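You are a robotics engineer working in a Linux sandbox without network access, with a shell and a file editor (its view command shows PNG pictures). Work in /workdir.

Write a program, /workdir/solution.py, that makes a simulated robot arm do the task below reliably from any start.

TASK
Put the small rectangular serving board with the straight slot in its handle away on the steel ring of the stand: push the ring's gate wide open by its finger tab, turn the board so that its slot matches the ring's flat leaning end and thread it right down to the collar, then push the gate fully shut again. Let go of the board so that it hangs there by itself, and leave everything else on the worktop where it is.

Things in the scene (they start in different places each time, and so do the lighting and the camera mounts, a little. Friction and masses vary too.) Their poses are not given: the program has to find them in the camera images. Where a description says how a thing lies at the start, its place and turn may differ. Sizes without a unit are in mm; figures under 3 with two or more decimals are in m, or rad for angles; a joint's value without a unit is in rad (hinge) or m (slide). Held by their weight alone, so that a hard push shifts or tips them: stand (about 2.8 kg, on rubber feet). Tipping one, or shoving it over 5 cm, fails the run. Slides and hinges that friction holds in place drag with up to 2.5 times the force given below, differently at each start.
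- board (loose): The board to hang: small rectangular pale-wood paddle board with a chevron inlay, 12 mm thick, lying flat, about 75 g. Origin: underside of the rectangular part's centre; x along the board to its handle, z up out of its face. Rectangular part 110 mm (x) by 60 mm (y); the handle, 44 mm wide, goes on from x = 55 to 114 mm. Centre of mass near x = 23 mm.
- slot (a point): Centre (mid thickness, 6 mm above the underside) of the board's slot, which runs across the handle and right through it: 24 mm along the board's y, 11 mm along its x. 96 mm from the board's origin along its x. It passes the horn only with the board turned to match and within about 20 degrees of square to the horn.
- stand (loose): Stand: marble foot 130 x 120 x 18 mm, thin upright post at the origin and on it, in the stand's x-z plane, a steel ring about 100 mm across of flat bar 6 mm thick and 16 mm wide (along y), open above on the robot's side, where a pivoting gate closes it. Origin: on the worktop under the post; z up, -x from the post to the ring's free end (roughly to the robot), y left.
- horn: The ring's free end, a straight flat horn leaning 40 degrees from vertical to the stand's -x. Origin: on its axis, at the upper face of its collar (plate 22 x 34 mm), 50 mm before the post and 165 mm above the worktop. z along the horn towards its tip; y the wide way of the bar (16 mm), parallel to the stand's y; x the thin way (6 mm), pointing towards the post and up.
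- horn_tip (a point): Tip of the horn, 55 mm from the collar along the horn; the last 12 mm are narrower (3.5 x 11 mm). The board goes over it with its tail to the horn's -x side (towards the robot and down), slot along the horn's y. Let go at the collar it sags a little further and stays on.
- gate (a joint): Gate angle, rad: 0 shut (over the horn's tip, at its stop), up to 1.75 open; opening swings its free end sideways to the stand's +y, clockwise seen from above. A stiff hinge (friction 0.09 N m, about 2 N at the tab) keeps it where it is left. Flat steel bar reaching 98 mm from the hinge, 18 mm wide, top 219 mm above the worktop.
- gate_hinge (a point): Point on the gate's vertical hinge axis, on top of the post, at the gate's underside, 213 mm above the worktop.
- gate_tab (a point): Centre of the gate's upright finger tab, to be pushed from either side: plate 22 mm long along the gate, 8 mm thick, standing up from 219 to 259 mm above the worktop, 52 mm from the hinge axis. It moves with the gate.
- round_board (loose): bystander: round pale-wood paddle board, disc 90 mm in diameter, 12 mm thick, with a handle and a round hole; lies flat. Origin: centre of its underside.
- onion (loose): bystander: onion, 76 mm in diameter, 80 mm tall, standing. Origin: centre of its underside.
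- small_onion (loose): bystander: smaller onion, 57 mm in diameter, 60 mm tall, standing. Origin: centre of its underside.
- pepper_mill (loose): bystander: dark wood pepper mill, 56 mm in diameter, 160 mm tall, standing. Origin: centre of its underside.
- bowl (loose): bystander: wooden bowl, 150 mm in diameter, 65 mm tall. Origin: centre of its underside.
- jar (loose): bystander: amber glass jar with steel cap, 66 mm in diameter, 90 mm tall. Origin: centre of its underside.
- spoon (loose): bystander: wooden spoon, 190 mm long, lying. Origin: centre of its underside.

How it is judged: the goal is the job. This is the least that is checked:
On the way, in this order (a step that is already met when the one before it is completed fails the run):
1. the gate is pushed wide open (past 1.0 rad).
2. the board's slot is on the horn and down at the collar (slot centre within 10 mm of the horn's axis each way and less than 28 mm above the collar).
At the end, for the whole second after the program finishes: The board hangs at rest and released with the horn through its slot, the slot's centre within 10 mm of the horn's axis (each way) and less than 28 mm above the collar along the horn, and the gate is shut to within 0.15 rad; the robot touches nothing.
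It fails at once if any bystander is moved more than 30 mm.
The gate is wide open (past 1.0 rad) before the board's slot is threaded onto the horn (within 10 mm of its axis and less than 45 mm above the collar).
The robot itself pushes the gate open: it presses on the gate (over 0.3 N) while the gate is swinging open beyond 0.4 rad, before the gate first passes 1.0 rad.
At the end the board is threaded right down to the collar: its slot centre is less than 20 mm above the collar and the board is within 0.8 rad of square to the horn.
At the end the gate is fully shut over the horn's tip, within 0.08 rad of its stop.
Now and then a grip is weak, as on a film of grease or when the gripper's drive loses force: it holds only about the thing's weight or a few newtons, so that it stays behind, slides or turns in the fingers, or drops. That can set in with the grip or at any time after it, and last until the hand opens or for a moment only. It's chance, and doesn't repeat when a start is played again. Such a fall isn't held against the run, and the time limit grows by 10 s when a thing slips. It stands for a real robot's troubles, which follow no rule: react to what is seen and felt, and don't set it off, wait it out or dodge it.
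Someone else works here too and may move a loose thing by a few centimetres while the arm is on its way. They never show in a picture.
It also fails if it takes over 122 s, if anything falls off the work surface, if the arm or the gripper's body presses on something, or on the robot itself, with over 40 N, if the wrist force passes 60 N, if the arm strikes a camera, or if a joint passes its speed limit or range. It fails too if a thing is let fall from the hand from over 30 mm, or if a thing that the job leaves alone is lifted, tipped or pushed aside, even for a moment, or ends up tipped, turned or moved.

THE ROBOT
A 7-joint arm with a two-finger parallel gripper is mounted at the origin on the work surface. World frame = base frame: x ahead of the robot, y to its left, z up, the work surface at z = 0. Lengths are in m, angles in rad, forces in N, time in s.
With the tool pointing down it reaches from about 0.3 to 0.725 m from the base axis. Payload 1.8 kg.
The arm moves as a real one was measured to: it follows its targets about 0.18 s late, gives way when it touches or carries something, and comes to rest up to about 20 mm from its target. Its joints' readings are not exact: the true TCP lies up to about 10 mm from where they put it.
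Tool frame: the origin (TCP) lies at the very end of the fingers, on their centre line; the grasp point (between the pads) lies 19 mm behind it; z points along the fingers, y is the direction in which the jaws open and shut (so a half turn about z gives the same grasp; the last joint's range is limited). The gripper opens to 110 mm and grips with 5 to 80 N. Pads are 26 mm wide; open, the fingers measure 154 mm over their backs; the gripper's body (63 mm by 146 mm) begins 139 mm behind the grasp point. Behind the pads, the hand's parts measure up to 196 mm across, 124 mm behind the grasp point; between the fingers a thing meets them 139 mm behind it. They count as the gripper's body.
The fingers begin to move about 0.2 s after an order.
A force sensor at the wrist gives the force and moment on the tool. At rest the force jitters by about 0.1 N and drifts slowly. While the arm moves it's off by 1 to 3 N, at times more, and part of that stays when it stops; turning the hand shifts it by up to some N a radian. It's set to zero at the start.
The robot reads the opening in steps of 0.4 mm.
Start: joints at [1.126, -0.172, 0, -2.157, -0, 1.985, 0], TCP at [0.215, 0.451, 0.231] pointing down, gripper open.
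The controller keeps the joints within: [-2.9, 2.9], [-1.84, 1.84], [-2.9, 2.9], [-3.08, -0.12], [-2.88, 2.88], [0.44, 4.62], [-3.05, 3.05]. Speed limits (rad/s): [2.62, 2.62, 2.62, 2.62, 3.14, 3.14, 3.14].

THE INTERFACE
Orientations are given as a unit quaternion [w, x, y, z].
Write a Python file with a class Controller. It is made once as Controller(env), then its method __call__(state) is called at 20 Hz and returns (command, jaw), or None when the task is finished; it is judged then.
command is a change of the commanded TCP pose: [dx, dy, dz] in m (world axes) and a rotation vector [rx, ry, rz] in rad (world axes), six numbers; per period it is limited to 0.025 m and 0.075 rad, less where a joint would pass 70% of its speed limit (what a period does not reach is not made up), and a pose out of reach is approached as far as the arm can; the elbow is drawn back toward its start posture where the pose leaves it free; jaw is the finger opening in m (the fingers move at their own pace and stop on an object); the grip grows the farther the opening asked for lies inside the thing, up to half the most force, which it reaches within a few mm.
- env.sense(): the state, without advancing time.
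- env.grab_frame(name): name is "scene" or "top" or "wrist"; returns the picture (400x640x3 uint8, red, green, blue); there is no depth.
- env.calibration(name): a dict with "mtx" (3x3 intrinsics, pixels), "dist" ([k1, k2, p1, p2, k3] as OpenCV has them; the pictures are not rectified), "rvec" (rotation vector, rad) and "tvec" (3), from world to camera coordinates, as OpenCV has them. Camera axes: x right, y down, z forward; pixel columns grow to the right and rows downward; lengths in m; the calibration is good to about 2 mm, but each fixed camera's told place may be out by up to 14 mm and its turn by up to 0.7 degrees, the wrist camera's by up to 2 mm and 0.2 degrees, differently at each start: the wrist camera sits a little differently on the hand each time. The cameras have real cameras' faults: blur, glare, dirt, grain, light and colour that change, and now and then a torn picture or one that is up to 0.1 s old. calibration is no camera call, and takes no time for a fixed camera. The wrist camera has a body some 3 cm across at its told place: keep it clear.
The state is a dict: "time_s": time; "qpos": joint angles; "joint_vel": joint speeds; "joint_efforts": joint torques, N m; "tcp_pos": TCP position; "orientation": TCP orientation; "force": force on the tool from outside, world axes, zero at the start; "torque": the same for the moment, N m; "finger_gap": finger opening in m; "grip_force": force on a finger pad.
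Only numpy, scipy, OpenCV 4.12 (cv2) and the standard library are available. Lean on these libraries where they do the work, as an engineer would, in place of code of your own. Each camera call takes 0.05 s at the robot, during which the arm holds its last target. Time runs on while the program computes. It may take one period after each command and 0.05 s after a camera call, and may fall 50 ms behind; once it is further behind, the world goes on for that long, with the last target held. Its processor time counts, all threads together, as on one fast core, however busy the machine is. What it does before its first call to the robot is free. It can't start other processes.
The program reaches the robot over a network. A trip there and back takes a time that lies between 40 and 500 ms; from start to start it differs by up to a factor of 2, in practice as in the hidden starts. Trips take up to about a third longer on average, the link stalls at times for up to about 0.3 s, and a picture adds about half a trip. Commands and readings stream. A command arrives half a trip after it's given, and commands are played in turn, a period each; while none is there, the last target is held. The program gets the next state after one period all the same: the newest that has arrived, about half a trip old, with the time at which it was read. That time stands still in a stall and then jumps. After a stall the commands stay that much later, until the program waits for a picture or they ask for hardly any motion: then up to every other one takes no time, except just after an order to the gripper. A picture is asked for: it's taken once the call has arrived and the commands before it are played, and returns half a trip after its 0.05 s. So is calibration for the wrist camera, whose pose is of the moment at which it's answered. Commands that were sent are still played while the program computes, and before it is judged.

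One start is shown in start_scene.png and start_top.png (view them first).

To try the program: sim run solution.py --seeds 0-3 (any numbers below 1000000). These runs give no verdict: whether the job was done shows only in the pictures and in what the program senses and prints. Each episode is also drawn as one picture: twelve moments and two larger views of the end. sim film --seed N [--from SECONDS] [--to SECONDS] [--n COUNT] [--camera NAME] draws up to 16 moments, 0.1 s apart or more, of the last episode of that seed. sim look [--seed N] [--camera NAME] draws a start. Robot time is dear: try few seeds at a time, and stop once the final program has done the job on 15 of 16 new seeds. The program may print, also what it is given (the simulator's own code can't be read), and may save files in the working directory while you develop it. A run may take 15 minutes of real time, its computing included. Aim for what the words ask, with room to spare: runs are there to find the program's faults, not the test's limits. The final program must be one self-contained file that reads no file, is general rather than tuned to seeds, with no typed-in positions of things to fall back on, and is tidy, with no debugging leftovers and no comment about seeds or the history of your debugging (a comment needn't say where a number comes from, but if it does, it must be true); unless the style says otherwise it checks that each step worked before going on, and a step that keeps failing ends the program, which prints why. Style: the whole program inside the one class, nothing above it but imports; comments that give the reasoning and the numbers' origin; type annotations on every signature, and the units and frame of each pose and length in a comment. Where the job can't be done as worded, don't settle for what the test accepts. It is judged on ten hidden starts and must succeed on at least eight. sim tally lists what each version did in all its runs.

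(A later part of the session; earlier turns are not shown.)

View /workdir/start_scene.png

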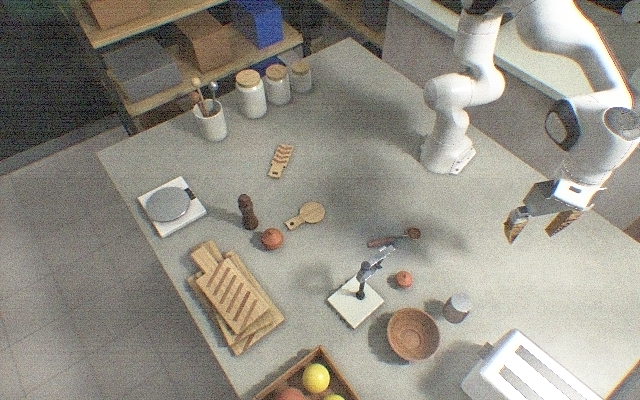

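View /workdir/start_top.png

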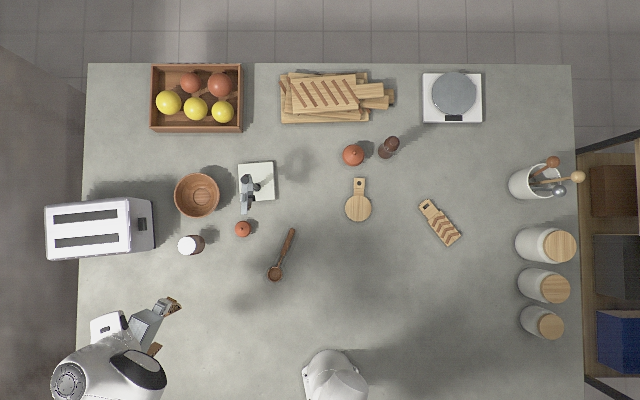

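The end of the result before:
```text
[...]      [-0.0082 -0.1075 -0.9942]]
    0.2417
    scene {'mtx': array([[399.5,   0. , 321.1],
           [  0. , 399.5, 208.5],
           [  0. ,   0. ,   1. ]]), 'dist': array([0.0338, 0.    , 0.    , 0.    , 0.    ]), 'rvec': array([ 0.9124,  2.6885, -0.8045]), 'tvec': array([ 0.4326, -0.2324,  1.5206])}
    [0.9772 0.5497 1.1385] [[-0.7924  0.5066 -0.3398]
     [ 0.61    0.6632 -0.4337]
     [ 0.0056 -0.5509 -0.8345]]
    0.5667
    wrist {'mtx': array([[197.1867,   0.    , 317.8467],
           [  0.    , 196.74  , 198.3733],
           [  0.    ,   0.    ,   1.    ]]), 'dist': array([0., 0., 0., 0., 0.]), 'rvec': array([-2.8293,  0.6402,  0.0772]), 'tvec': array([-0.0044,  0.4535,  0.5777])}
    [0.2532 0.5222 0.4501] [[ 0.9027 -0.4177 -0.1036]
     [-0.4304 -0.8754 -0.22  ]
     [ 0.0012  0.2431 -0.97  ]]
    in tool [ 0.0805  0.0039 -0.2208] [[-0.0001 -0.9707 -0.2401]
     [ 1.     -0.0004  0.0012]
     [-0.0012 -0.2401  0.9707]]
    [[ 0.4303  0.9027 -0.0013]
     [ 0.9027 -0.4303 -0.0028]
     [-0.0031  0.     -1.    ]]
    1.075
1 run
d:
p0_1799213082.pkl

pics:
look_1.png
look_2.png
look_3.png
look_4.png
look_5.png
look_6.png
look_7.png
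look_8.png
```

```bash
cd /workdir; cat > kin.py <<'E'
import numpy as np
from scipy.spatial.transform import Rotation as R
a=[0,0,0,.0825,-.0825,0,.088]; d=[.333,0,.316,0,.384,0,0]; al=np.array([0,-1,1,1,-1,1,1])*np.pi/2
def fk(q):
    T=np.eye(4)
    for i in range(7):
        c,s,ca,sa=np.cos(q[i]),np.sin(q[i]),np.cos(al[i]),np.sin(al[i])
        T=T@np.array([[c,-s,0,a[i]],[s*ca,c*ca,-sa,-sa*d[i]],[s*sa,c*sa,ca,ca*d[i]],[0,0,0,1]])
    return T
if __name__=='__main__':
    T=fk([ 1.126 , -0.1703,  0.    , -2.1586, -0.    ,  1.9852, -0.    ]); print(T, T[:3,:3].T@(np.array([0.2148, 0.4506, 0.2295])-T[:3,3]))
    import pickle,glob,cv2
    c=pickle.load(open(glob.glob('d/p0*')[0],'rb'))['top'][0]
    Rm=R.from_rotvec(c['rvec']).as_matrix(); p=-Rm.T@c['tvec']
    for u in [(244,209),(400,212),(300,200),(225,185)]:
        r=Rm.T@np.linalg.solve(c['mtx'],[*u,1]); print(p+r*(0.015-p[2])/r[2])
E
python3 kin.py
```

```text
[[ 4.30271966e-01  9.02698319e-01 -1.33384737e-03  2.15231288e-01]
 [ 9.02693982e-01 -4.30274034e-01 -2.79836031e-03  4.51546937e-01]
 [-3.09999503e-03  1.20692808e-16 -9.99995195e-01  5.77847201e-01]
 [ 0.00000000e+00  0.00000000e+00  0.00000000e+00  1.00000000e+00]] [3.95086638e-05 1.81193940e-05 3.48348752e-01]
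[0.56051561 0.29240373 0.015     ]
[ 0.53960666 -0.23292243  0.015     ]
[0.58715959 0.10285965 0.015     ]
[0.64375322 0.35728922 0.015     ]
```

```bash
cd /workdir; mkdir -p looks; for s in $(seq 7 46); do f=$(sim look --seed $s --camera top | awk '{print $2}'); mv $f looks/top_$s.png; done; for i in 1 2 3 4 5 6; do cp pics/look_$i.png looks/top_$i.png; done; cp start_top.png looks/top_0.png; python3 -c "
import cv2,numpy as np
ims=[cv2.imread(f'looks/top_{i}.png')[120:320,160:500] for i in range(7,47)]
cv2.imwrite('m.png',np.vstack([np.hstack(ims[i:i+5]) for i in range(0,40,5)]))"
```

View /workdir/m.png

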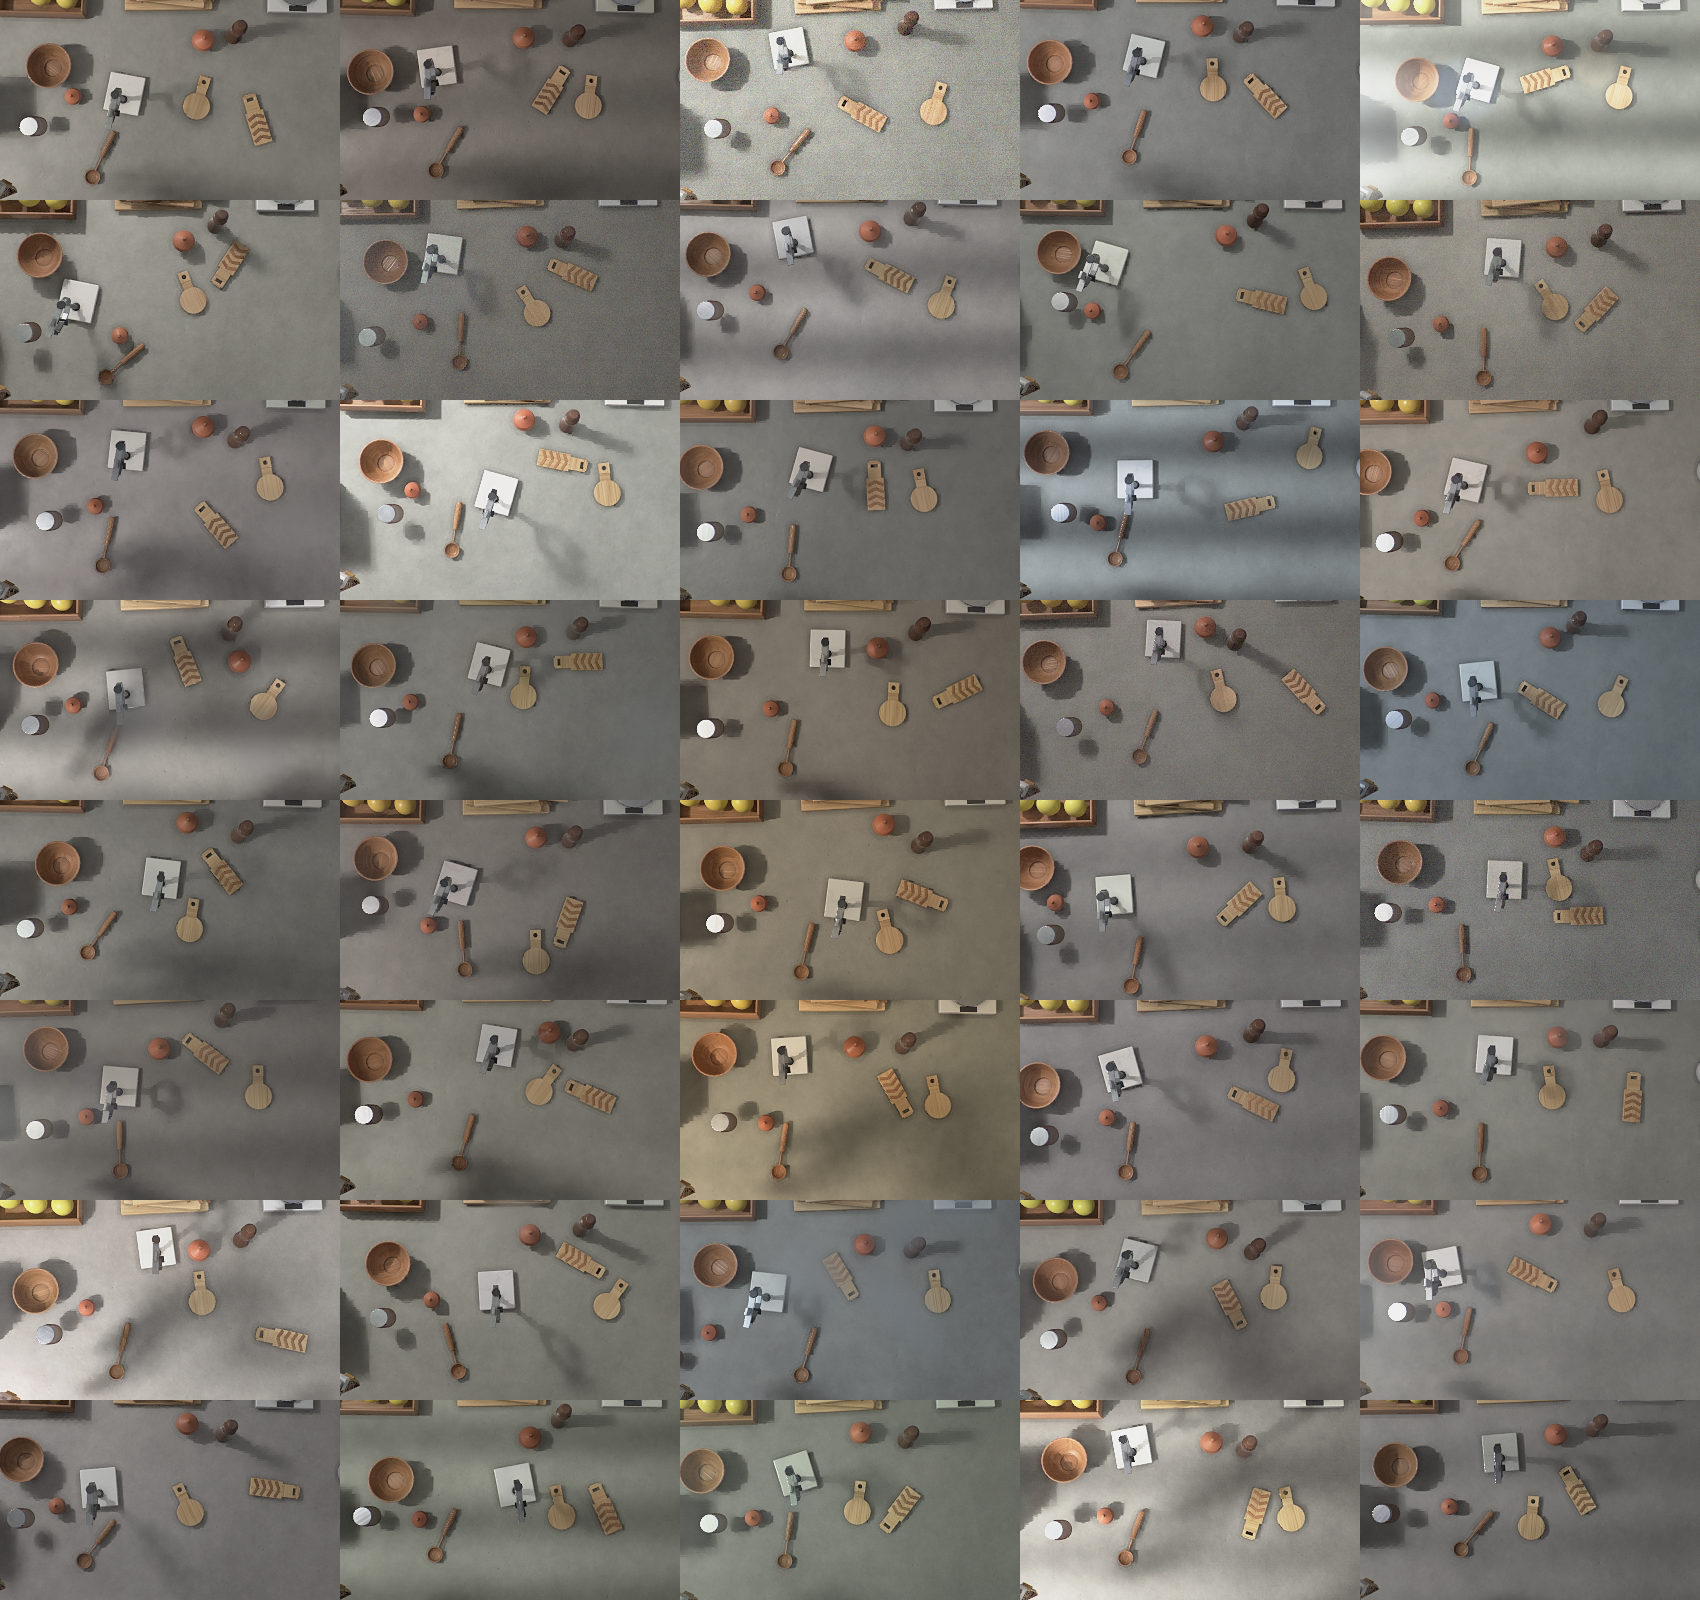

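```bash
cd /workdir; cat > pb.py <<'E'
import numpy as np, cv2, pickle, time
from scipy.spatial.transform import Rotation as R
def tool(yaw,tilt=0.):
    # tool x towards yaw; tilt>0: tool z leans towards +x
    return R.from_euler('z',yaw)*R.from_euler('y',-tilt)*R.from_euler('x',np.pi)
class Base:
    def __init__(s, env):
        s.env=env; np.set_printoptions(precision=4,suppress=True,linewidth=200)
        s.st=env.sense(); s.p=s.st['tcp_pos'].copy(); s.r=R.from_quat(s.st['orientation'],scalar_first=True)
        s.jaw=.11; s.log=[]; s.pics=[]; s.g=s.run()
    def __call__(s,st):
        s.st=st; s.log.append((st,s.p.copy(),s.r.as_quat()))
        try: c=next(s.g)
        except StopIteration:
            pickle.dump((s.log,s.pics),open('/workdir/d/'+s.name+'.pkl','wb')); return None
        return c,s.jaw
    def step(s,p,r):
        c=np.r_[p-s.p,(r*s.r.inv()).as_rotvec()]; s.p=p.copy(); s.r=r; return c
    def move(s,p,r,v=.25,w=1.):
        p=np.array(p,float);p0,r0=s.p.copy(),s.r; rv=(r*r0.inv()).as_rotvec()
        n=int(max(np.linalg.norm(p-p0)/v,np.linalg.norm(rv)/w)*1.57*20)+3
        for i in range(1,n+1):
            u=.5-.5*np.cos(np.pi*i/n); yield s.step(p0+u*(p-p0),R.from_rotvec(u*rv)*r0)
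    def wait(s,t):
        for i in range(int(t*20)): yield np.zeros(6)
    def pic(s,names=('wrist',)):
        for n in names:
            im=s.env.grab_frame(n); c=s.env.calibration(n); s.pics.append((n,im,c,s.env.sense()))
        st=s.env.sense(); r=R.from_quat(st['orientation'],scalar_first=True)
        print(len(s.pics),round(st['time_s'],2),'err',st['tcp_pos']-s.p,(r*s.r.inv()).as_rotvec(),'F',st['force'],'q',st['qpos'])
E
cat pb.py > p1.py; cat >> p1.py <<'E'
class Controller(Base):
    name='p1'
    def run(s):
        s.pic(('top','scene','wrist'))
        P=np.array([.5605,.292,0])
        yield from s.move([.3,.42,.33],tool(1.0))
        for p,yaw,t in [([-.12,0,.33],.3,0),([-.10,0,.28],.3,0),([-.17,-.05,.2],.3,0.15),([-.09,-.13,.2],1.6,.5),([-.04,-.11,.13],1.8,.9),([-.05,-.15,.3],1.2,.2)]:
            yield from s.move(P+p,tool(yaw,t)); yield from s.wait(1.2); s.pic(('wrist','scene'))
        for p,yaw,t in [([.48,-.22,.2],-.5,0),([.5,-.23,.08],-1.5,0)]:
            yield from s.move(p,tool(yaw,t)); yield from s.wait(1.2); s.pic(('wrist','scene'))
        s.jaw=0; yield from s.wait(2); s.pic(('wrist','scene'))
        for d in [[.002,0,0]]*4+[[-.002,0,0]]*4+[[0,.002,0]]*4+[[0,0,.002]]*4:
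            yield from s.move(s.p+d,s.r); yield from s.wait(.5); print(s.st['tcp_pos'],s.st['tcp_pos']-s.p)
E
sim run p1.py --seeds 1
```

```text
seed 1: ran (44.96 s)
  peaks (forces smoothed over 0.04 s; joint_speed as a share of its limit): {'wrist_N': 1.75, 'joint_speed': 0.47}
  printed:
    3 1.07 err [0. 0. 0.] [ 0. -0. -0.] F [0.0325 0.2363 0.125 ] q [ 1.126  -0.1703  0.     -2.1586  0.      1.9852  0.    ]
    5 5.37 err [ 0.0009  0.0015 -0.0044] [ 0.0113 -0.0111  0.0101] F [-0.2693  0.3178  0.2688] q [ 0.7284 -0.1207 -0.1347 -1.8614 -0.0132  1.7572  0.2868]
    7 7.87 err [-0.0017 -0.0024 -0.0052] [-0.0174  0.0103 -0.0112] F [-0.0771  0.2517  0.3094] q [ 0.6602 -0.0424 -0.09   -1.8948 -0.0132  1.8344  0.285 ]
    9 10.77 err [-0.0034  0.0012 -0.0029] [-0.0035  0.0236  0.0074] F [ 0.0174 -0.0802  0.0226] q [ 0.6142 -0.3949 -0.0328 -2.4997 -0.0549  2.227   0.3069]
    11 15.07 err [-0.0012 -0.0031 -0.0051] [-0.0166 -0.0054 -0.0102] F [ 0.2737  0.7121 -0.2011] q [ 0.5884 -0.224  -0.5204 -2.3615  0.4491  2.1521 -1.7663]
    13 17.97 err [-0.0011  0.0028 -0.0049] [0.0154 0.0002 0.0067] F [ 0.4209  0.6213 -0.114 ] q [ 0.0541  0.3652 -0.1858 -1.9875  0.9238  1.7685 -2.4162]
    15 21.57 err [ 0.0028  0.0037 -0.0042] [ 0.0145 -0.0106  0.0075] F [ 0.0361 -0.1379 -0.1204] q [ 0.1253 -0.2178  0.0405 -2.0822  0.2106  1.9714 -1.1146]
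    17 26.43 err [-0.0049  0.0074 -0.0022] [0.0142 0.0022 0.0097] F [-0.0014  0.2666 -0.0128] q [-0.3337 -0.0786 -0.092  -2.1386  0.0054  2.0524  0.0624]
    19 30.19 err [-0.0044  0.0035 -0.0006] [0.0038 0.0167 0.0118] F [-0.3091  0.5853 -0.0252] q [-0.3755  0.1458 -0.0522 -2.1846  0.0054  2.3134  1.0572]
    21 33.03 err [-0.0041  0.0041 -0.0006] [0.006  0.0157 0.0109] F [-0.4142  0.4758 -0.0657] q [-0.3923  0.1458 -0.0352 -2.1846  0.0054  2.3135  1.0582]
    [ 0.4965 -0.2251  0.0794] [-0.0055  0.0049 -0.0006]
    [ 0.4971 -0.2244  0.0795] [-0.0069  0.0056 -0.0005]
    [ 0.4981 -0.2238  0.0799] [-0.0079  0.0062 -0.0001]
    [ 0.5003 -0.2239  0.0799] [-0.0077  0.0061 -0.0001]
    [ 0.5001 -0.2247  0.0797] [-0.0059  0.0053 -0.0003]
    [ 0.4998 -0.2254  0.0797] [-0.0042  0.0046 -0.0003]
    [ 0.4995 -0.2261  0.0797] [-0.0025  0.0039 -0.0003]
    [ 0.4989 -0.2266  0.0794] [-0.0011  0.0034 -0.0006]
    [ 0.499  -0.2247  0.0789] [-0.001   0.0033 -0.0011]
    [ 0.499  -0.2231  0.0784] [-0.001   0.0029 -0.0016]
    [ 0.499  -0.2214  0.0779] [-0.001   0.0026 -0.0021]
    [ 0.4991 -0.2198  0.0774] [-0.0009  0.0022 -0.0026]
    [ 0.4991 -0.2197  0.0774] [-0.0009  0.0023 -0.0046]
    [ 0.4995 -0.2198  0.0784] [-0.0005  0.0022 -0.0056]
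    [ 0.5003 -0.2202  0.0802] [ 0.0003  0.0018 -0.0058]
    [ 0.501  -0.2205  0.0819] [ 0.001   0.0015 -0.0061]
seed 1 drawn, picture: /workdir/pics/film_2_1.png
1 run
```

```bash
cd /workdir; python3 -c "
import cv2,numpy as np,pickle
log,pics=pickle.load(open('d/p1.pkl','rb'))
w=[p[1][...,::-1] for p in pics if p[0]=='wrist'][1:]
g=lambda i:np.uint8(255*(i/255.)**.6)
w=[g(i) for i in w]
cv2.imwrite('m.png',np.vstack([np.hstack(w[i:i+3]) for i in range(0,9,3)]))
w=[p[1][...,::-1] for p in pics if p[0]=='scene'][1:]
cv2.imwrite('m2.png',np.vstack([np.hstack(w[i:i+3]) for i in range(0,9,3)]))
from scipy.spatial.transform import Rotation as R
np.set_printoptions(precision=4,suppress=True)
for n,im,c,st in pics:
  if n=='wrist':
    Rm=R.from_rotvec(c['rvec']).as_matrix(); p=-Rm.T@c['tvec'];Rt=R.from_quat(st['orientation'],scalar_first=True).as_matrix()
    print(Rt.T@(p-st['tcp_pos']),R.from_matrix(Rt.T@Rm.T).as_rotvec(),st['finger_gap'])
"
```

View /workdir/m.png

View /workdir/m2.png

```text
[ 0.0805  0.0039 -0.2208] [-0.1913 -0.1894  1.5626] 0.110595
[ 0.0805  0.0039 -0.2208] [-0.1913 -0.1894  1.5626] 0.10986499999999999
[ 0.0805  0.0039 -0.2208] [-0.1913 -0.1894  1.5626] 0.10986499999999999
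[ 0.0805  0.0039 -0.2208] [-0.1913 -0.1894  1.5626] 0.10986499999999999
[ 0.0805  0.0039 -0.2208] [-0.1913 -0.1894  1.5626] 0.10986499999999999
[ 0.0805  0.0039 -0.2208] [-0.1913 -0.1894  1.5627] 0.10986499999999999
[ 0.0805  0.0039 -0.2208] [-0.1913 -0.1894  1.5626] 0.10986499999999999
[ 0.0805  0.0039 -0.2208] [-0.1913 -0.1894  1.5626] 0.10986499999999999
[ 0.0805  0.0039 -0.2208] [-0.1913 -0.1894  1.5626] 0.10986499999999999
[ 0.0805  0.0039 -0.2208] [-0.1913 -0.1894  1.5627] 0.000365
```

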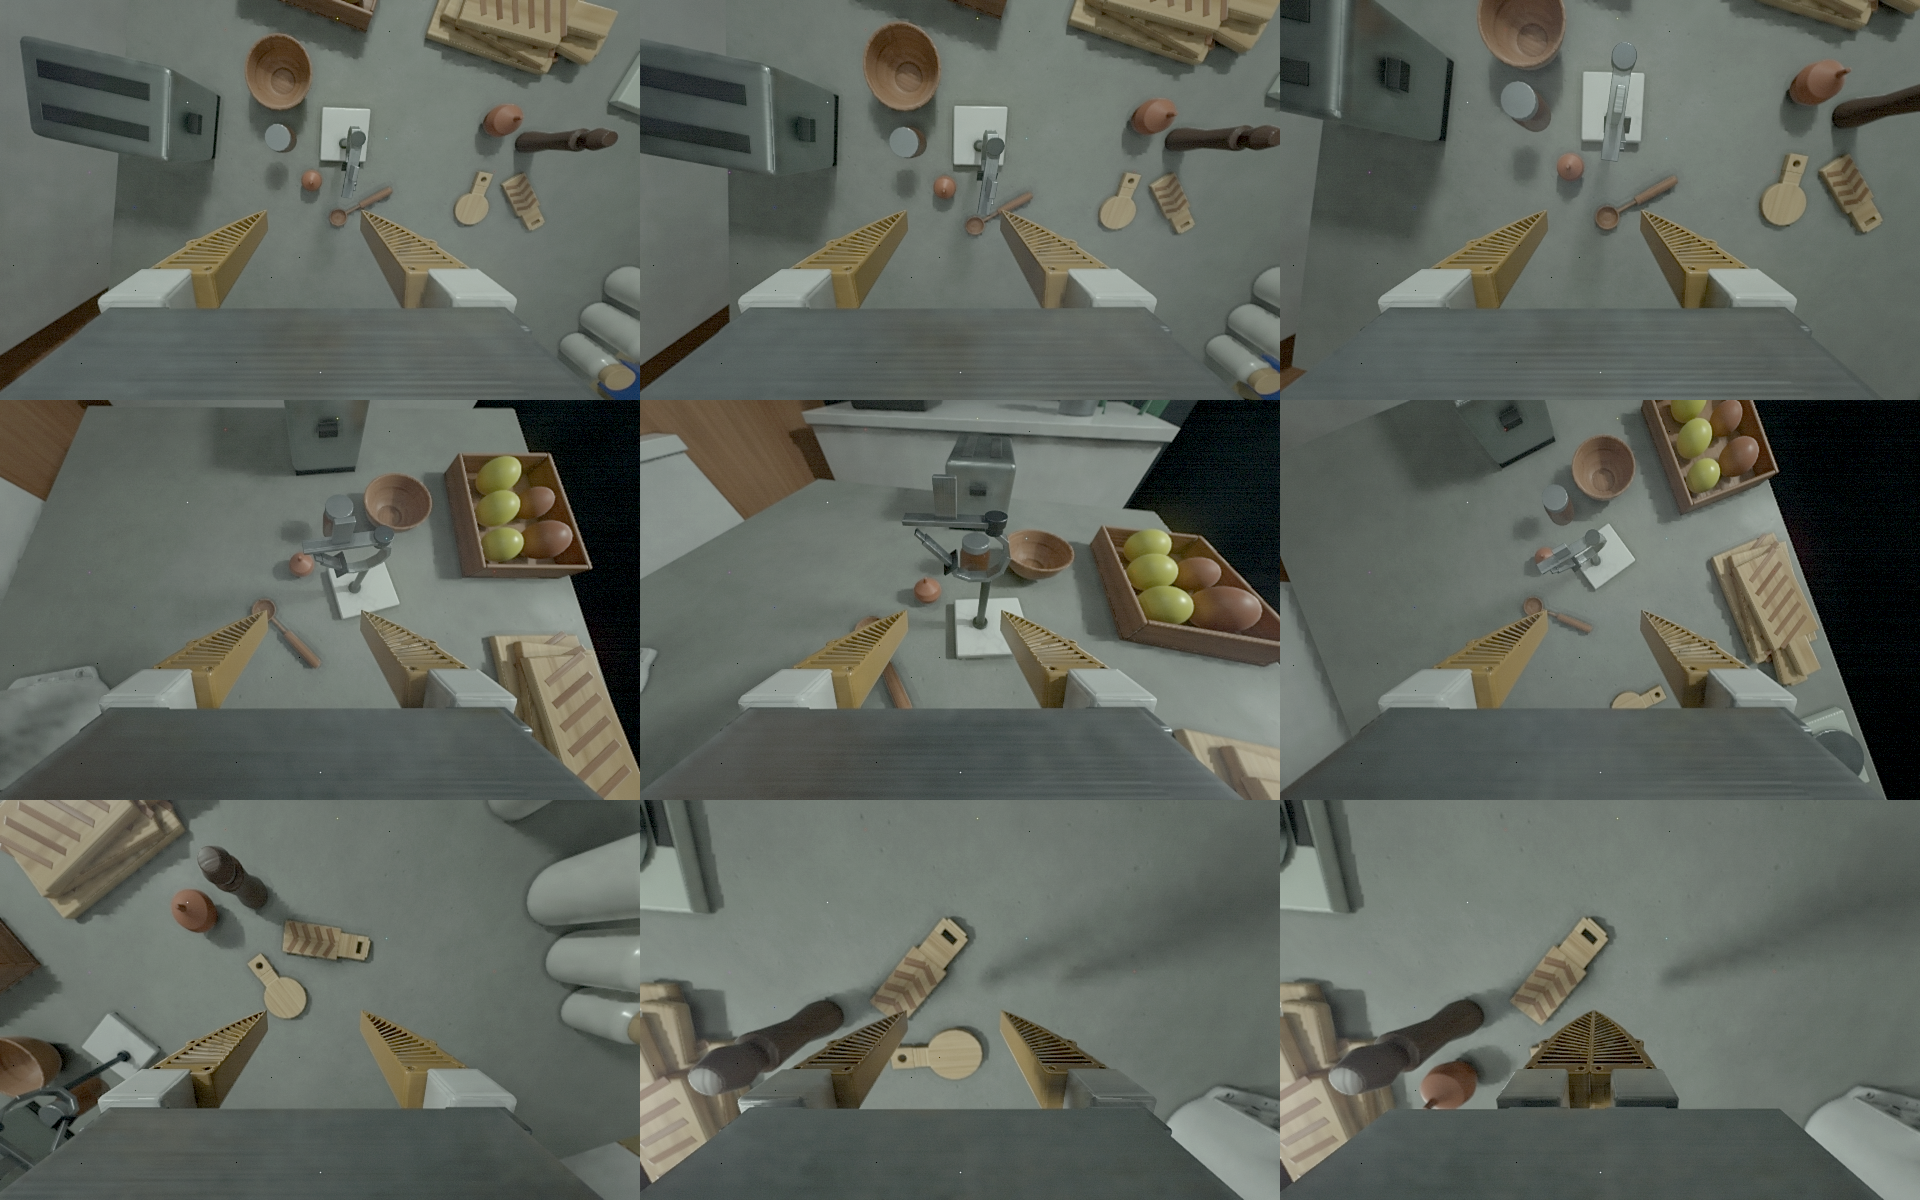

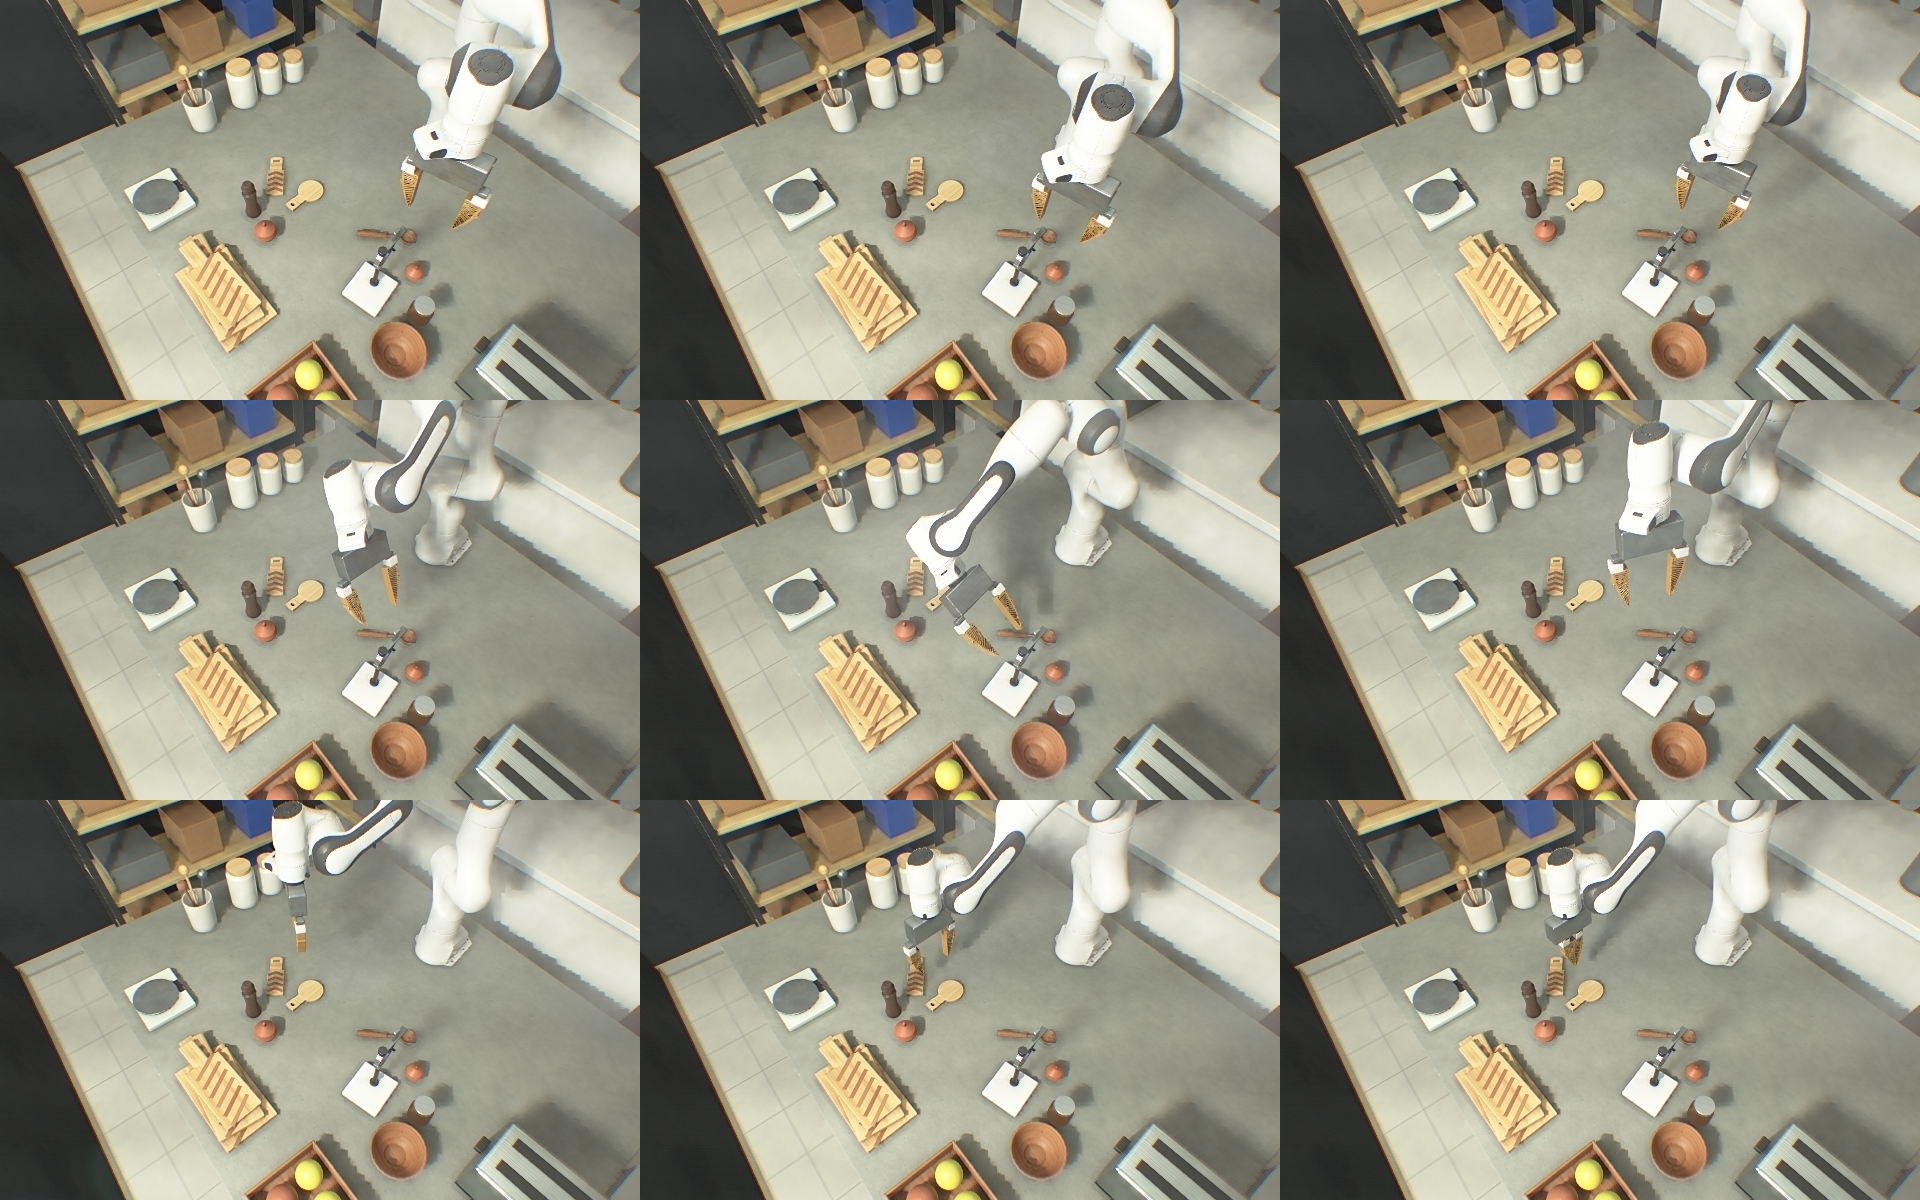

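```bash
cd /workdir; python3 -c "
import cv2,numpy as np,pickle
log,pics=pickle.load(open('d/p1.pkl','rb'))
w=[p[1][...,::-1] for p in pics if p[0]=='wrist'][1:]
g=lambda i:np.uint8(255*np.clip(i/150.,0,1)**.7)
def cr(i,x,y,s=100,k=4): return cv2.resize(g(w[i][y-s:y+s,x-s:x+s]),None,fx=k,fy=k,interpolation=cv2.INTER_CUBIC)
cv2.imwrite('m.png',np.vstack([np.hstack([cr(2,335,110),cr(3,350,150)]),np.hstack([cr(4,320,165),cr(7,280,170,66,800/132)])]))
"
```

View /workdir/m.png

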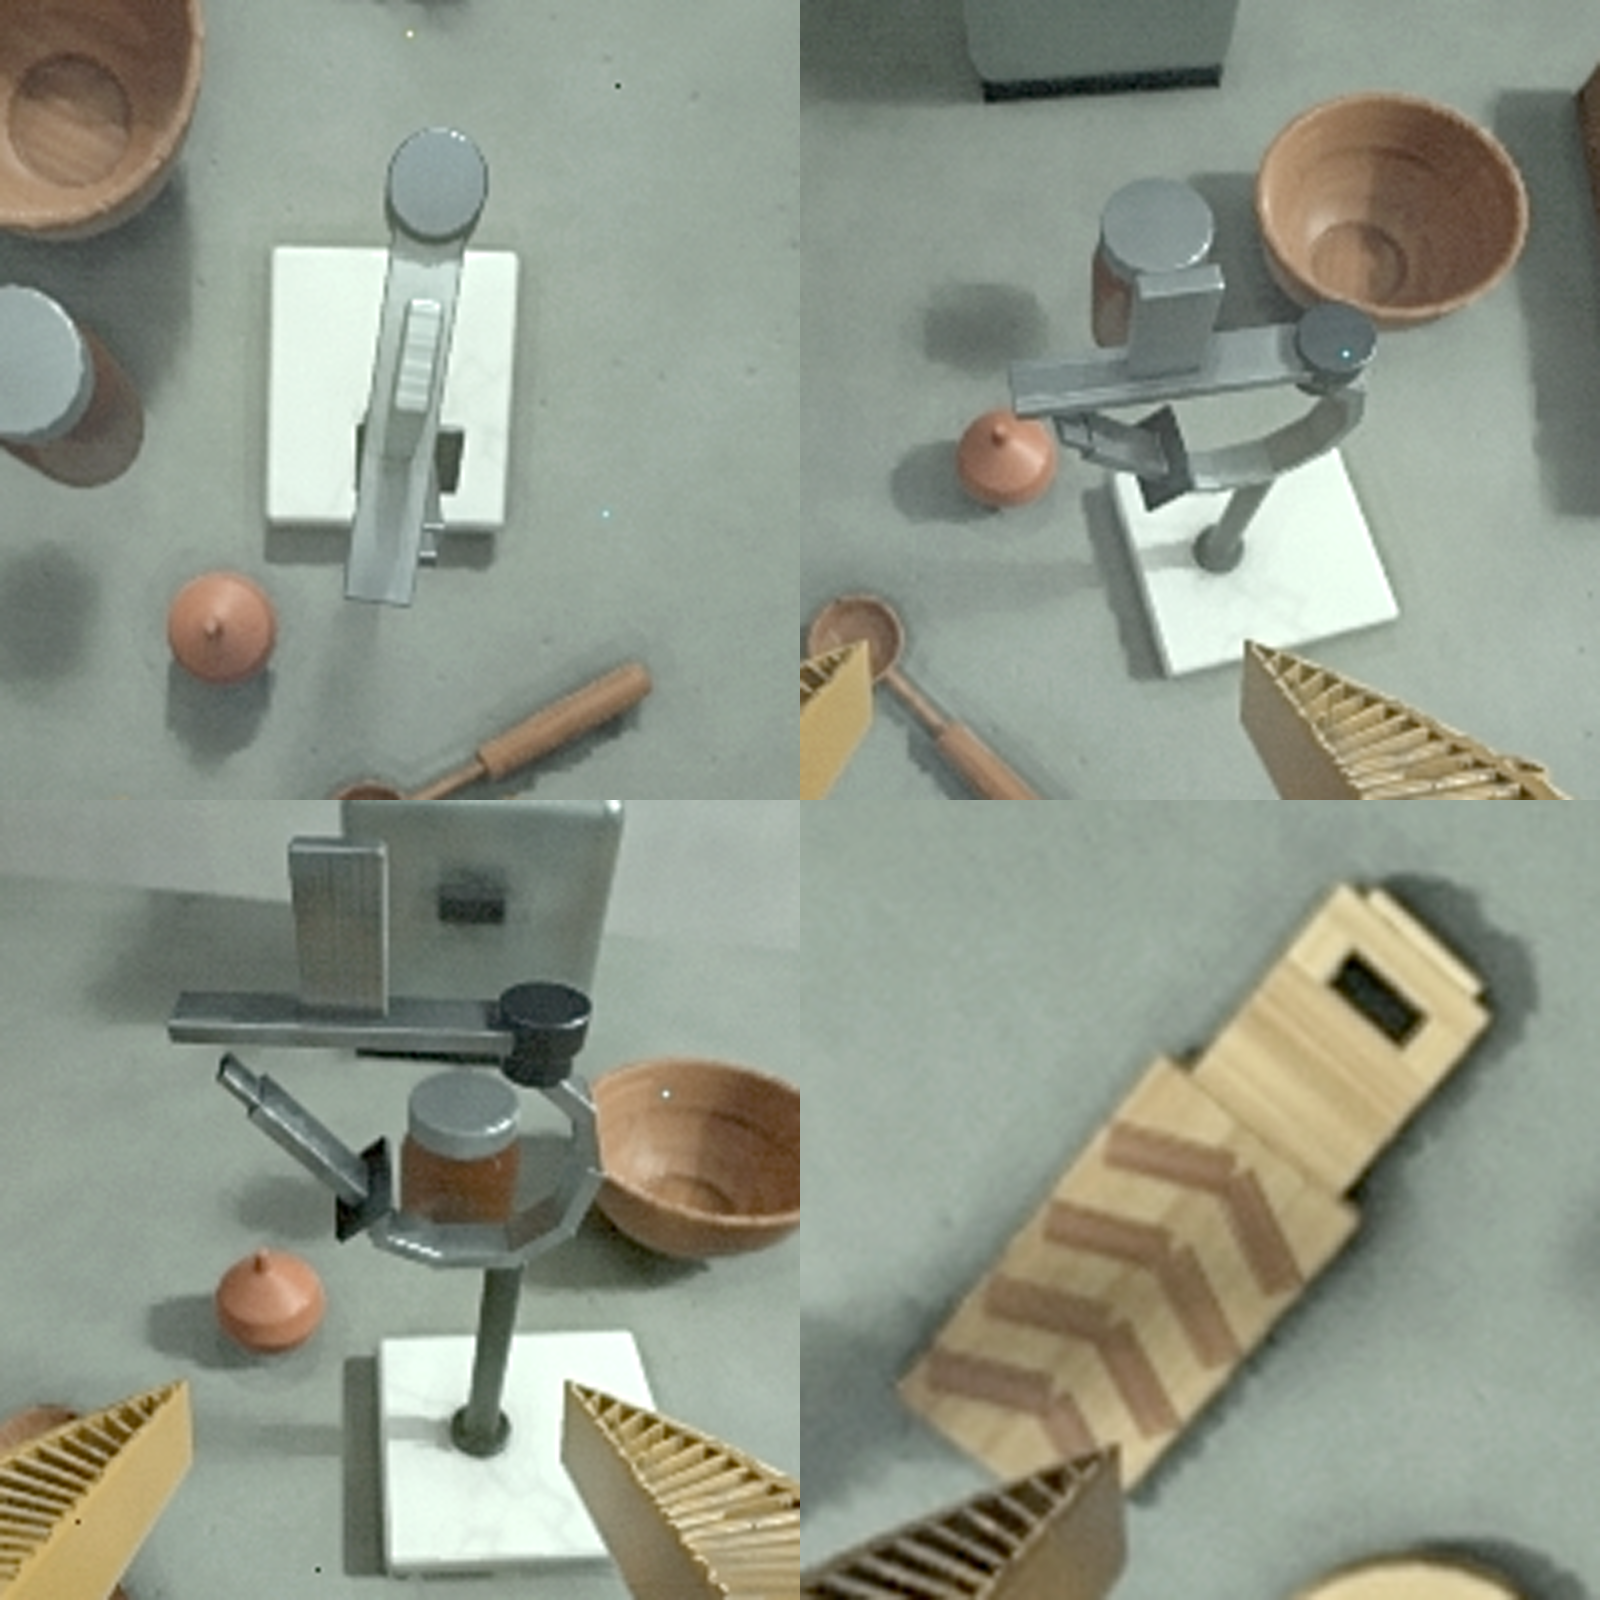

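```bash
cd /workdir; cat > a1.py <<'E'
import cv2,numpy as np,pickle
from scipy.spatial.transform import Rotation as R
from scipy.optimize import least_squares
np.set_printoptions(precision=4,suppress=True,linewidth=200)
log,pics=pickle.load(open('d/p1.pkl','rb'))
W=[p for p in pics if p[0]=='wrist'][1:]
def P(i,X):
    c=W[i][2]; return cv2.projectPoints(np.array(X,float).reshape(-1,3),c['rvec'],c['tvec'],c['mtx'],c['dist'])[0].reshape(-1,2)
off={2:(235,10,0,0),3:(250,50,800,0),4:(220,65,0,800)}
def px(i,u,v): o=off[i]; return np.array([(u-o[2]+.5)/4-.5+o[0],(v-o[3]+.5)/4-.5+o[1]])
pts={'hub':{2:(437,183),3:(1336,340),4:(544,1005)},
'foot++':{2:(272,246),3:(1338,450),4:(632,1331)},
'foot+-':{2:(518,252),3:(1398,612)},
'foot-+':{2:(266,522),4:(380,1336)},
'foot--':{2:(505,526),3:(1168,672),4:(388,1562)},
'gate end -':{2:(412,603),3:(1015,405),4:(168,1020)},
'gate end +':{2:(345,598),3:(1010,367),4:(178,993)},
'tabtop':{2:(418,355),3:(1180,280),4:(338,845)},
'postbase':{3:(1218,551),4:(481,1430)},
'tip':{3:(1058,428),4:(225,1065)},
}
X={}
for k,o in pts.items():
    r=least_squares(lambda x:np.concatenate([P(i,x)[0]-px(i,*u) for i,u in o.items()]),[.56,.29,.1]); X[k]=r.x; print(k,r.x,r.fun.round(1))
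d=X['foot+-']-X['foot--']+X['foot++']-X['foot-+']; yaw=np.arctan2(d[1],d[0]); print(yaw)
for k in X: print(k,R.from_euler('z',-yaw).apply(X[k]-X['hub']*[1,1,0])*1000)
for st,p,q in log[:60:2]+log[-130:-80]:
    print(round(st['time_s'],2),p,st['tcp_pos']-p,st['force'].round(1))
E
python3 a1.py
```

```text
hub [0.5515 0.2631 0.2182] [ 1.   7.   1.1 -3.   6.3 -1.2]
foot++ [0.6228 0.3394 0.0036] [ 3.2  3.6 -1.8 -6.9  4.   2. ]
foot+- [0.6586 0.2279 0.0027] [-0.1  2.   2.3 -0.8]
foot-+ [0.4925 0.3084 0.0075] [ 0.3  2.2  2.3 -0.6]
foot-- [0.525  0.1893 0.0126] [ 0.7  3.3  0.3 -0.4  2.4 -0.5]
gate end - [0.4551 0.2375 0.215 ] [ 0.9  4.6  0.3 -0.   4.2 -1.1]
gate end + [0.4516 0.2536 0.2126] [ 2.   4.5 -0.8 -1.8  4.9 -0.2]
tabtop [0.4994 0.2548 0.2539] [ 1.1  6.6  1.  -1.7  6.2 -1.3]
postbase [0.5489 0.2513 0.0259] [-0.5  0.4  0.5 -0.2]
tip [0.4664 0.2345 0.2046] [-0.8  0.6  0.8 -0.4]
0.2579224918329472
hub [  0.       0.     218.2161]
foot++ [88.4132 55.6473  3.6487]
foot+- [ 94.623  -61.3288   2.6761]
foot-+ [-45.4533  58.8579   7.5427]
foot-- [-44.4292 -64.5394  12.5748]
gate end - [-99.6977  -0.1615 214.9833]
gate end + [-98.989   16.3458 212.6377]
tabtop [-52.4765   5.2805 253.9177]
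postbase [ -5.4752 -10.7709  25.9048]
tip [-89.5101  -5.9177 204.619 ]
0.0 [0.2148 0.4506 0.2295] [0. 0. 0.] [0. 0. 0.]
1.18 [0.2171 0.4497 0.2323] [-0.0023  0.0008 -0.0027] [-0.2  0.3  0. ]
1.27 [0.2238 0.4473 0.2401] [-0.009   0.0032 -0.0106] [-0.1  0.   0.1]
1.38 [0.2341 0.4436 0.2523] [-0.0193  0.0069 -0.0228] [-0.2  0.2  0.1]
1.48 [0.2469 0.439  0.2674] [-0.0321  0.0115 -0.0379] [-0.1  0.4  0.2]
1.57 [0.2609 0.434  0.2839] [-0.0442  0.0164 -0.0536] [-0.7  0.5 -1.2]
1.68 [0.2745 0.4291 0.2999] [-0.0517  0.0209 -0.0652] [-1.3  0.8 -1.3]
1.77 [0.2862 0.4249 0.3138] [-0.0536  0.0223 -0.069 ] [-1.1  0.9 -1.1]
1.88 [0.2949 0.4218 0.3239] [-0.049   0.0214 -0.0641] [0.1 1.  0.3]
1.98 [0.2994 0.4202 0.3293] [-0.039   0.018  -0.0518] [0.2 0.6 0.1]
2.08 [0.3005 0.4195 0.33  ] [-0.0261  0.0132 -0.0347] [1.1 0.3 0.2]
2.17 [0.3046 0.4158 0.33  ] [-0.0188  0.0117 -0.0191] [1.5 0.8 0.5]
2.27 [0.3124 0.4087 0.33  ] [-0.019   0.0152 -0.0077] [ 1.3 -0.1  1.5]
2.37 [0.3237 0.3984 0.33  ] [-0.0266  0.0239 -0.002 ] [ 0.8 -0.1  0.8]
2.48 [0.3376 0.3857 0.33  ] [-0.0387  0.0357 -0.0008] [-0.3  0.5  0.2]
2.58 [0.3534 0.3713 0.33  ] [-0.0509  0.0475 -0.0021] [-0.8  1.5 -0.3]
2.67 [0.3703 0.356  0.33  ] [-0.0595  0.0567 -0.0033] [-0.4  1.   0.3]
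2.77 [0.3871 0.3407 0.33  ] [-0.0637  0.062  -0.0038] [-1.1  0.9  0.6]
2.88 [0.4029 0.3263 0.33  ] [-0.0638  0.0632 -0.0039] [-0.4  1.4 -0.2]
2.98 [0.4168 0.3136 0.33  ] [-0.0607  0.0604 -0.0041] [-0.9  0.5 -0.2]
3.08 [0.4281 0.3033 0.33  ] [-0.055   0.0538 -0.0043] [-0.3 -0.3 -0.5]
3.17 [0.4359 0.2962 0.33  ] [-0.0468  0.0445 -0.0043] [ 0.3 -0.4  0.1]
3.27 [0.44   0.2925 0.33  ] [-0.0358  0.0334 -0.0042] [ 0.8  0.1 -0.5]
3.38 [0.4405 0.292  0.33  ] [-0.023   0.0213 -0.0041] [ 0.1 -0.6 -0.3]
3.48 [0.4405 0.292  0.33  ] [-0.0123  0.0116 -0.0042] [ 1.  -0.2  0.1]
3.58 [0.4405 0.292  0.33  ] [-0.0046  0.0052 -0.0045] [ 0.6 -0.5 -0.2]
3.67 [0.4405 0.292  0.33  ] [-0.0006  0.0023 -0.0048] [ 0.  -0.4 -0.3]
3.77 [0.4405 0.292  0.33  ] [ 0.0005  0.0019 -0.005 ] [ 0.   0.4 -0.3]
3.88 [0.4405 0.292  0.33  ] [ 0.0005  0.0022 -0.005 ] [-0.2  0.8 -0.4]
3.98 [0.4405 0.292  0.33  ] [ 0.0003  0.0026 -0.0048] [-0.4  0.5 -0.1]
36.98 [ 0.5035 -0.23    0.08  ] [-0.0037  0.0046 -0.0003] [-0.5  0.2  0.3]
37.03 [ 0.5025 -0.23    0.08  ] [-0.0027  0.0046 -0.0003] [-0.4  0.2  0.2]
37.08 [ 0.502 -0.23   0.08 ] [-0.0022  0.0046 -0.0003] [-0.5  0.3  0.5]
37.13 [ 0.502 -0.23   0.08 ] [-0.0022  0.0046 -0.0003] [-0.6  0.5  0.2]
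37.18 [ 0.502 -0.23   0.08 ] [-0.0022  0.0046 -0.0003] [-0.5  0.6  0.2]
37.23 [ 0.502 -0.23   0.08 ] [-0.0022  0.0046 -0.0003] [-0.5  0.4  0.3]
37.28 [ 0.502 -0.23   0.08 ] [-0.0022  0.0046 -0.0003] [-0.7  0.3  0.3]
37.33 [ 0.502 -0.23   0.08 ] [-0.0022  0.0046 -0.0003] [-0.5  0.5  0.1]
37.38 [ 0.502 -0.23   0.08 ] [-0.0023  0.0044 -0.0003] [-0.2  0.6 -0.1]
37.43 [ 0.502 -0.23   0.08 ] [-0.0023  0.0043 -0.0003] [-0.5  0.5  0.1]
37.48 [ 0.502 -0.23   0.08 ] [-0.0024  0.0041 -0.0003] [-0.1  0.4 -0. ]
37.53 [ 0.502 -0.23   0.08 ] [-0.0024  0.004  -0.0003] [-0.3  0.4  0.2]
37.58 [ 0.502 -0.23   0.08 ] [-0.0025  0.0039 -0.0003] [-0.4  0.5  0.2]
37.63 [ 0.5015 -0.23    0.08  ] [-0.002   0.0039 -0.0003] [-0.3  0.5  0.1]
37.68 [ 0.5005 -0.23    0.08  ] [-0.001   0.0039 -0.0003] [-0.3  0.4 -0. ]
37.73 [ 0.5  -0.23  0.08] [-0.0005  0.0039 -0.0003] [-0.3  0.6  0.1]
37.78 [ 0.5  -0.23  0.08] [-0.0005  0.0039 -0.0003] [-0.1  0.5  0.4]
37.83 [ 0.5  -0.23  0.08] [-0.0005  0.004  -0.0003] [-0.4  0.4  0.2]
37.88 [ 0.5  -0.23  0.08] [-0.0005  0.004  -0.0003] [-0.2  0.5  0.1]
37.93 [ 0.5  -0.23  0.08] [-0.0005  0.004  -0.0003] [-0.3  0.7  0. ]
37.98 [ 0.5  -0.23  0.08] [-0.0005  0.0039 -0.0003] [-0.3  0.6 -0.1]
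38.03 [ 0.5  -0.23  0.08] [-0.0006  0.0038 -0.0004] [-0.4  0.4  0.1]
38.08 [ 0.5  -0.23  0.08] [-0.0008  0.0037 -0.0004] [-0.4  0.6 -0.1]
38.12 [ 0.5  -0.23  0.08] [-0.0009  0.0036 -0.0005] [-0.5  0.5  0.2]
38.18 [ 0.5  -0.23  0.08] [-0.001   0.0035 -0.0006] [-0.1  0.7 -0.1]
38.23 [ 0.5  -0.23  0.08] [-0.0011  0.0034 -0.0006] [ 0.1  0.6 -0.2]
38.28 [ 0.5    -0.2295  0.08  ] [-0.0012  0.0029 -0.0006] [0.  0.5 0.2]
38.33 [ 0.5    -0.2285  0.08  ] [-0.0012  0.0019 -0.0006] [-0.2  0.6  0.1]
38.38 [ 0.5   -0.228  0.08 ] [-0.0012  0.0014 -0.0006] [0.  0.6 0.1]
38.43 [ 0.5   -0.228  0.08 ] [-0.0012  0.0014 -0.0006] [-0.1  0.4  0.1]
38.48 [ 0.5   -0.228  0.08 ] [-0.0012  0.0014 -0.0006] [-0.   0.4 -0. ]
38.53 [ 0.5   -0.228  0.08 ] [-0.0011  0.0015 -0.0006] [0.  0.5 0. ]
38.58 [ 0.5   -0.228  0.08 ] [-0.0011  0.0016 -0.0006] [-0.3  0.4 -0.2]
38.62 [ 0.5   -0.228  0.08 ] [-0.0011  0.0017 -0.0007] [0.  0.4 0. ]
38.68 [ 0.5   -0.228  0.08 ] [-0.0011  0.0021 -0.0008] [-0.1  0.7  0.1]
38.73 [ 0.5   -0.228  0.08 ] [-0.0011  0.0025 -0.0009] [-0.   0.7  0.4]
38.78 [ 0.5   -0.228  0.08 ] [-0.0011  0.0029 -0.001 ] [-0.1  0.7  0.2]
38.83 [ 0.5   -0.228  0.08 ] [-0.001   0.0031 -0.0011] [-0.1  0.7  0.3]
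38.88 [ 0.5   -0.228  0.08 ] [-0.001   0.0033 -0.0011] [-0.1  0.6  0.2]
38.93 [ 0.5    -0.2275  0.08  ] [-0.0011  0.0028 -0.0011] [-0.1  0.8  0.4]
38.98 [ 0.5    -0.2265  0.08  ] [-0.0011  0.0018 -0.0011] [-0.1  0.6  0.2]
39.03 [ 0.5   -0.226  0.08 ] [-0.0011  0.0013 -0.0011] [-0.2  0.8  0.3]
39.08 [ 0.5   -0.226  0.08 ] [-0.0011  0.0013 -0.0011] [-0.3  0.6 -0.1]
39.12 [ 0.5   -0.226  0.08 ] [-0.0011  0.0013 -0.0011] [0.  0.6 0.4]
39.18 [ 0.5   -0.226  0.08 ] [-0.0011  0.0013 -0.0011] [-0.2  0.7  0.5]
39.23 [ 0.5   -0.226  0.08 ] [-0.0011  0.0013 -0.0012] [-0.2  0.6  0.2]
39.28 [ 0.5   -0.226  0.08 ] [-0.0011  0.0015 -0.0012] [-0.4  0.5  0.2]
39.33 [ 0.5   -0.226  0.08 ] [-0.001   0.0018 -0.0013] [-0.3  0.8  0.1]
39.38 [ 0.5   -0.226  0.08 ] [-0.001   0.0022 -0.0014] [-0.1  0.8 -0. ]
39.43 [ 0.5   -0.226  0.08 ] [-0.001   0.0025 -0.0015] [-0.2  0.7  0.3]
```

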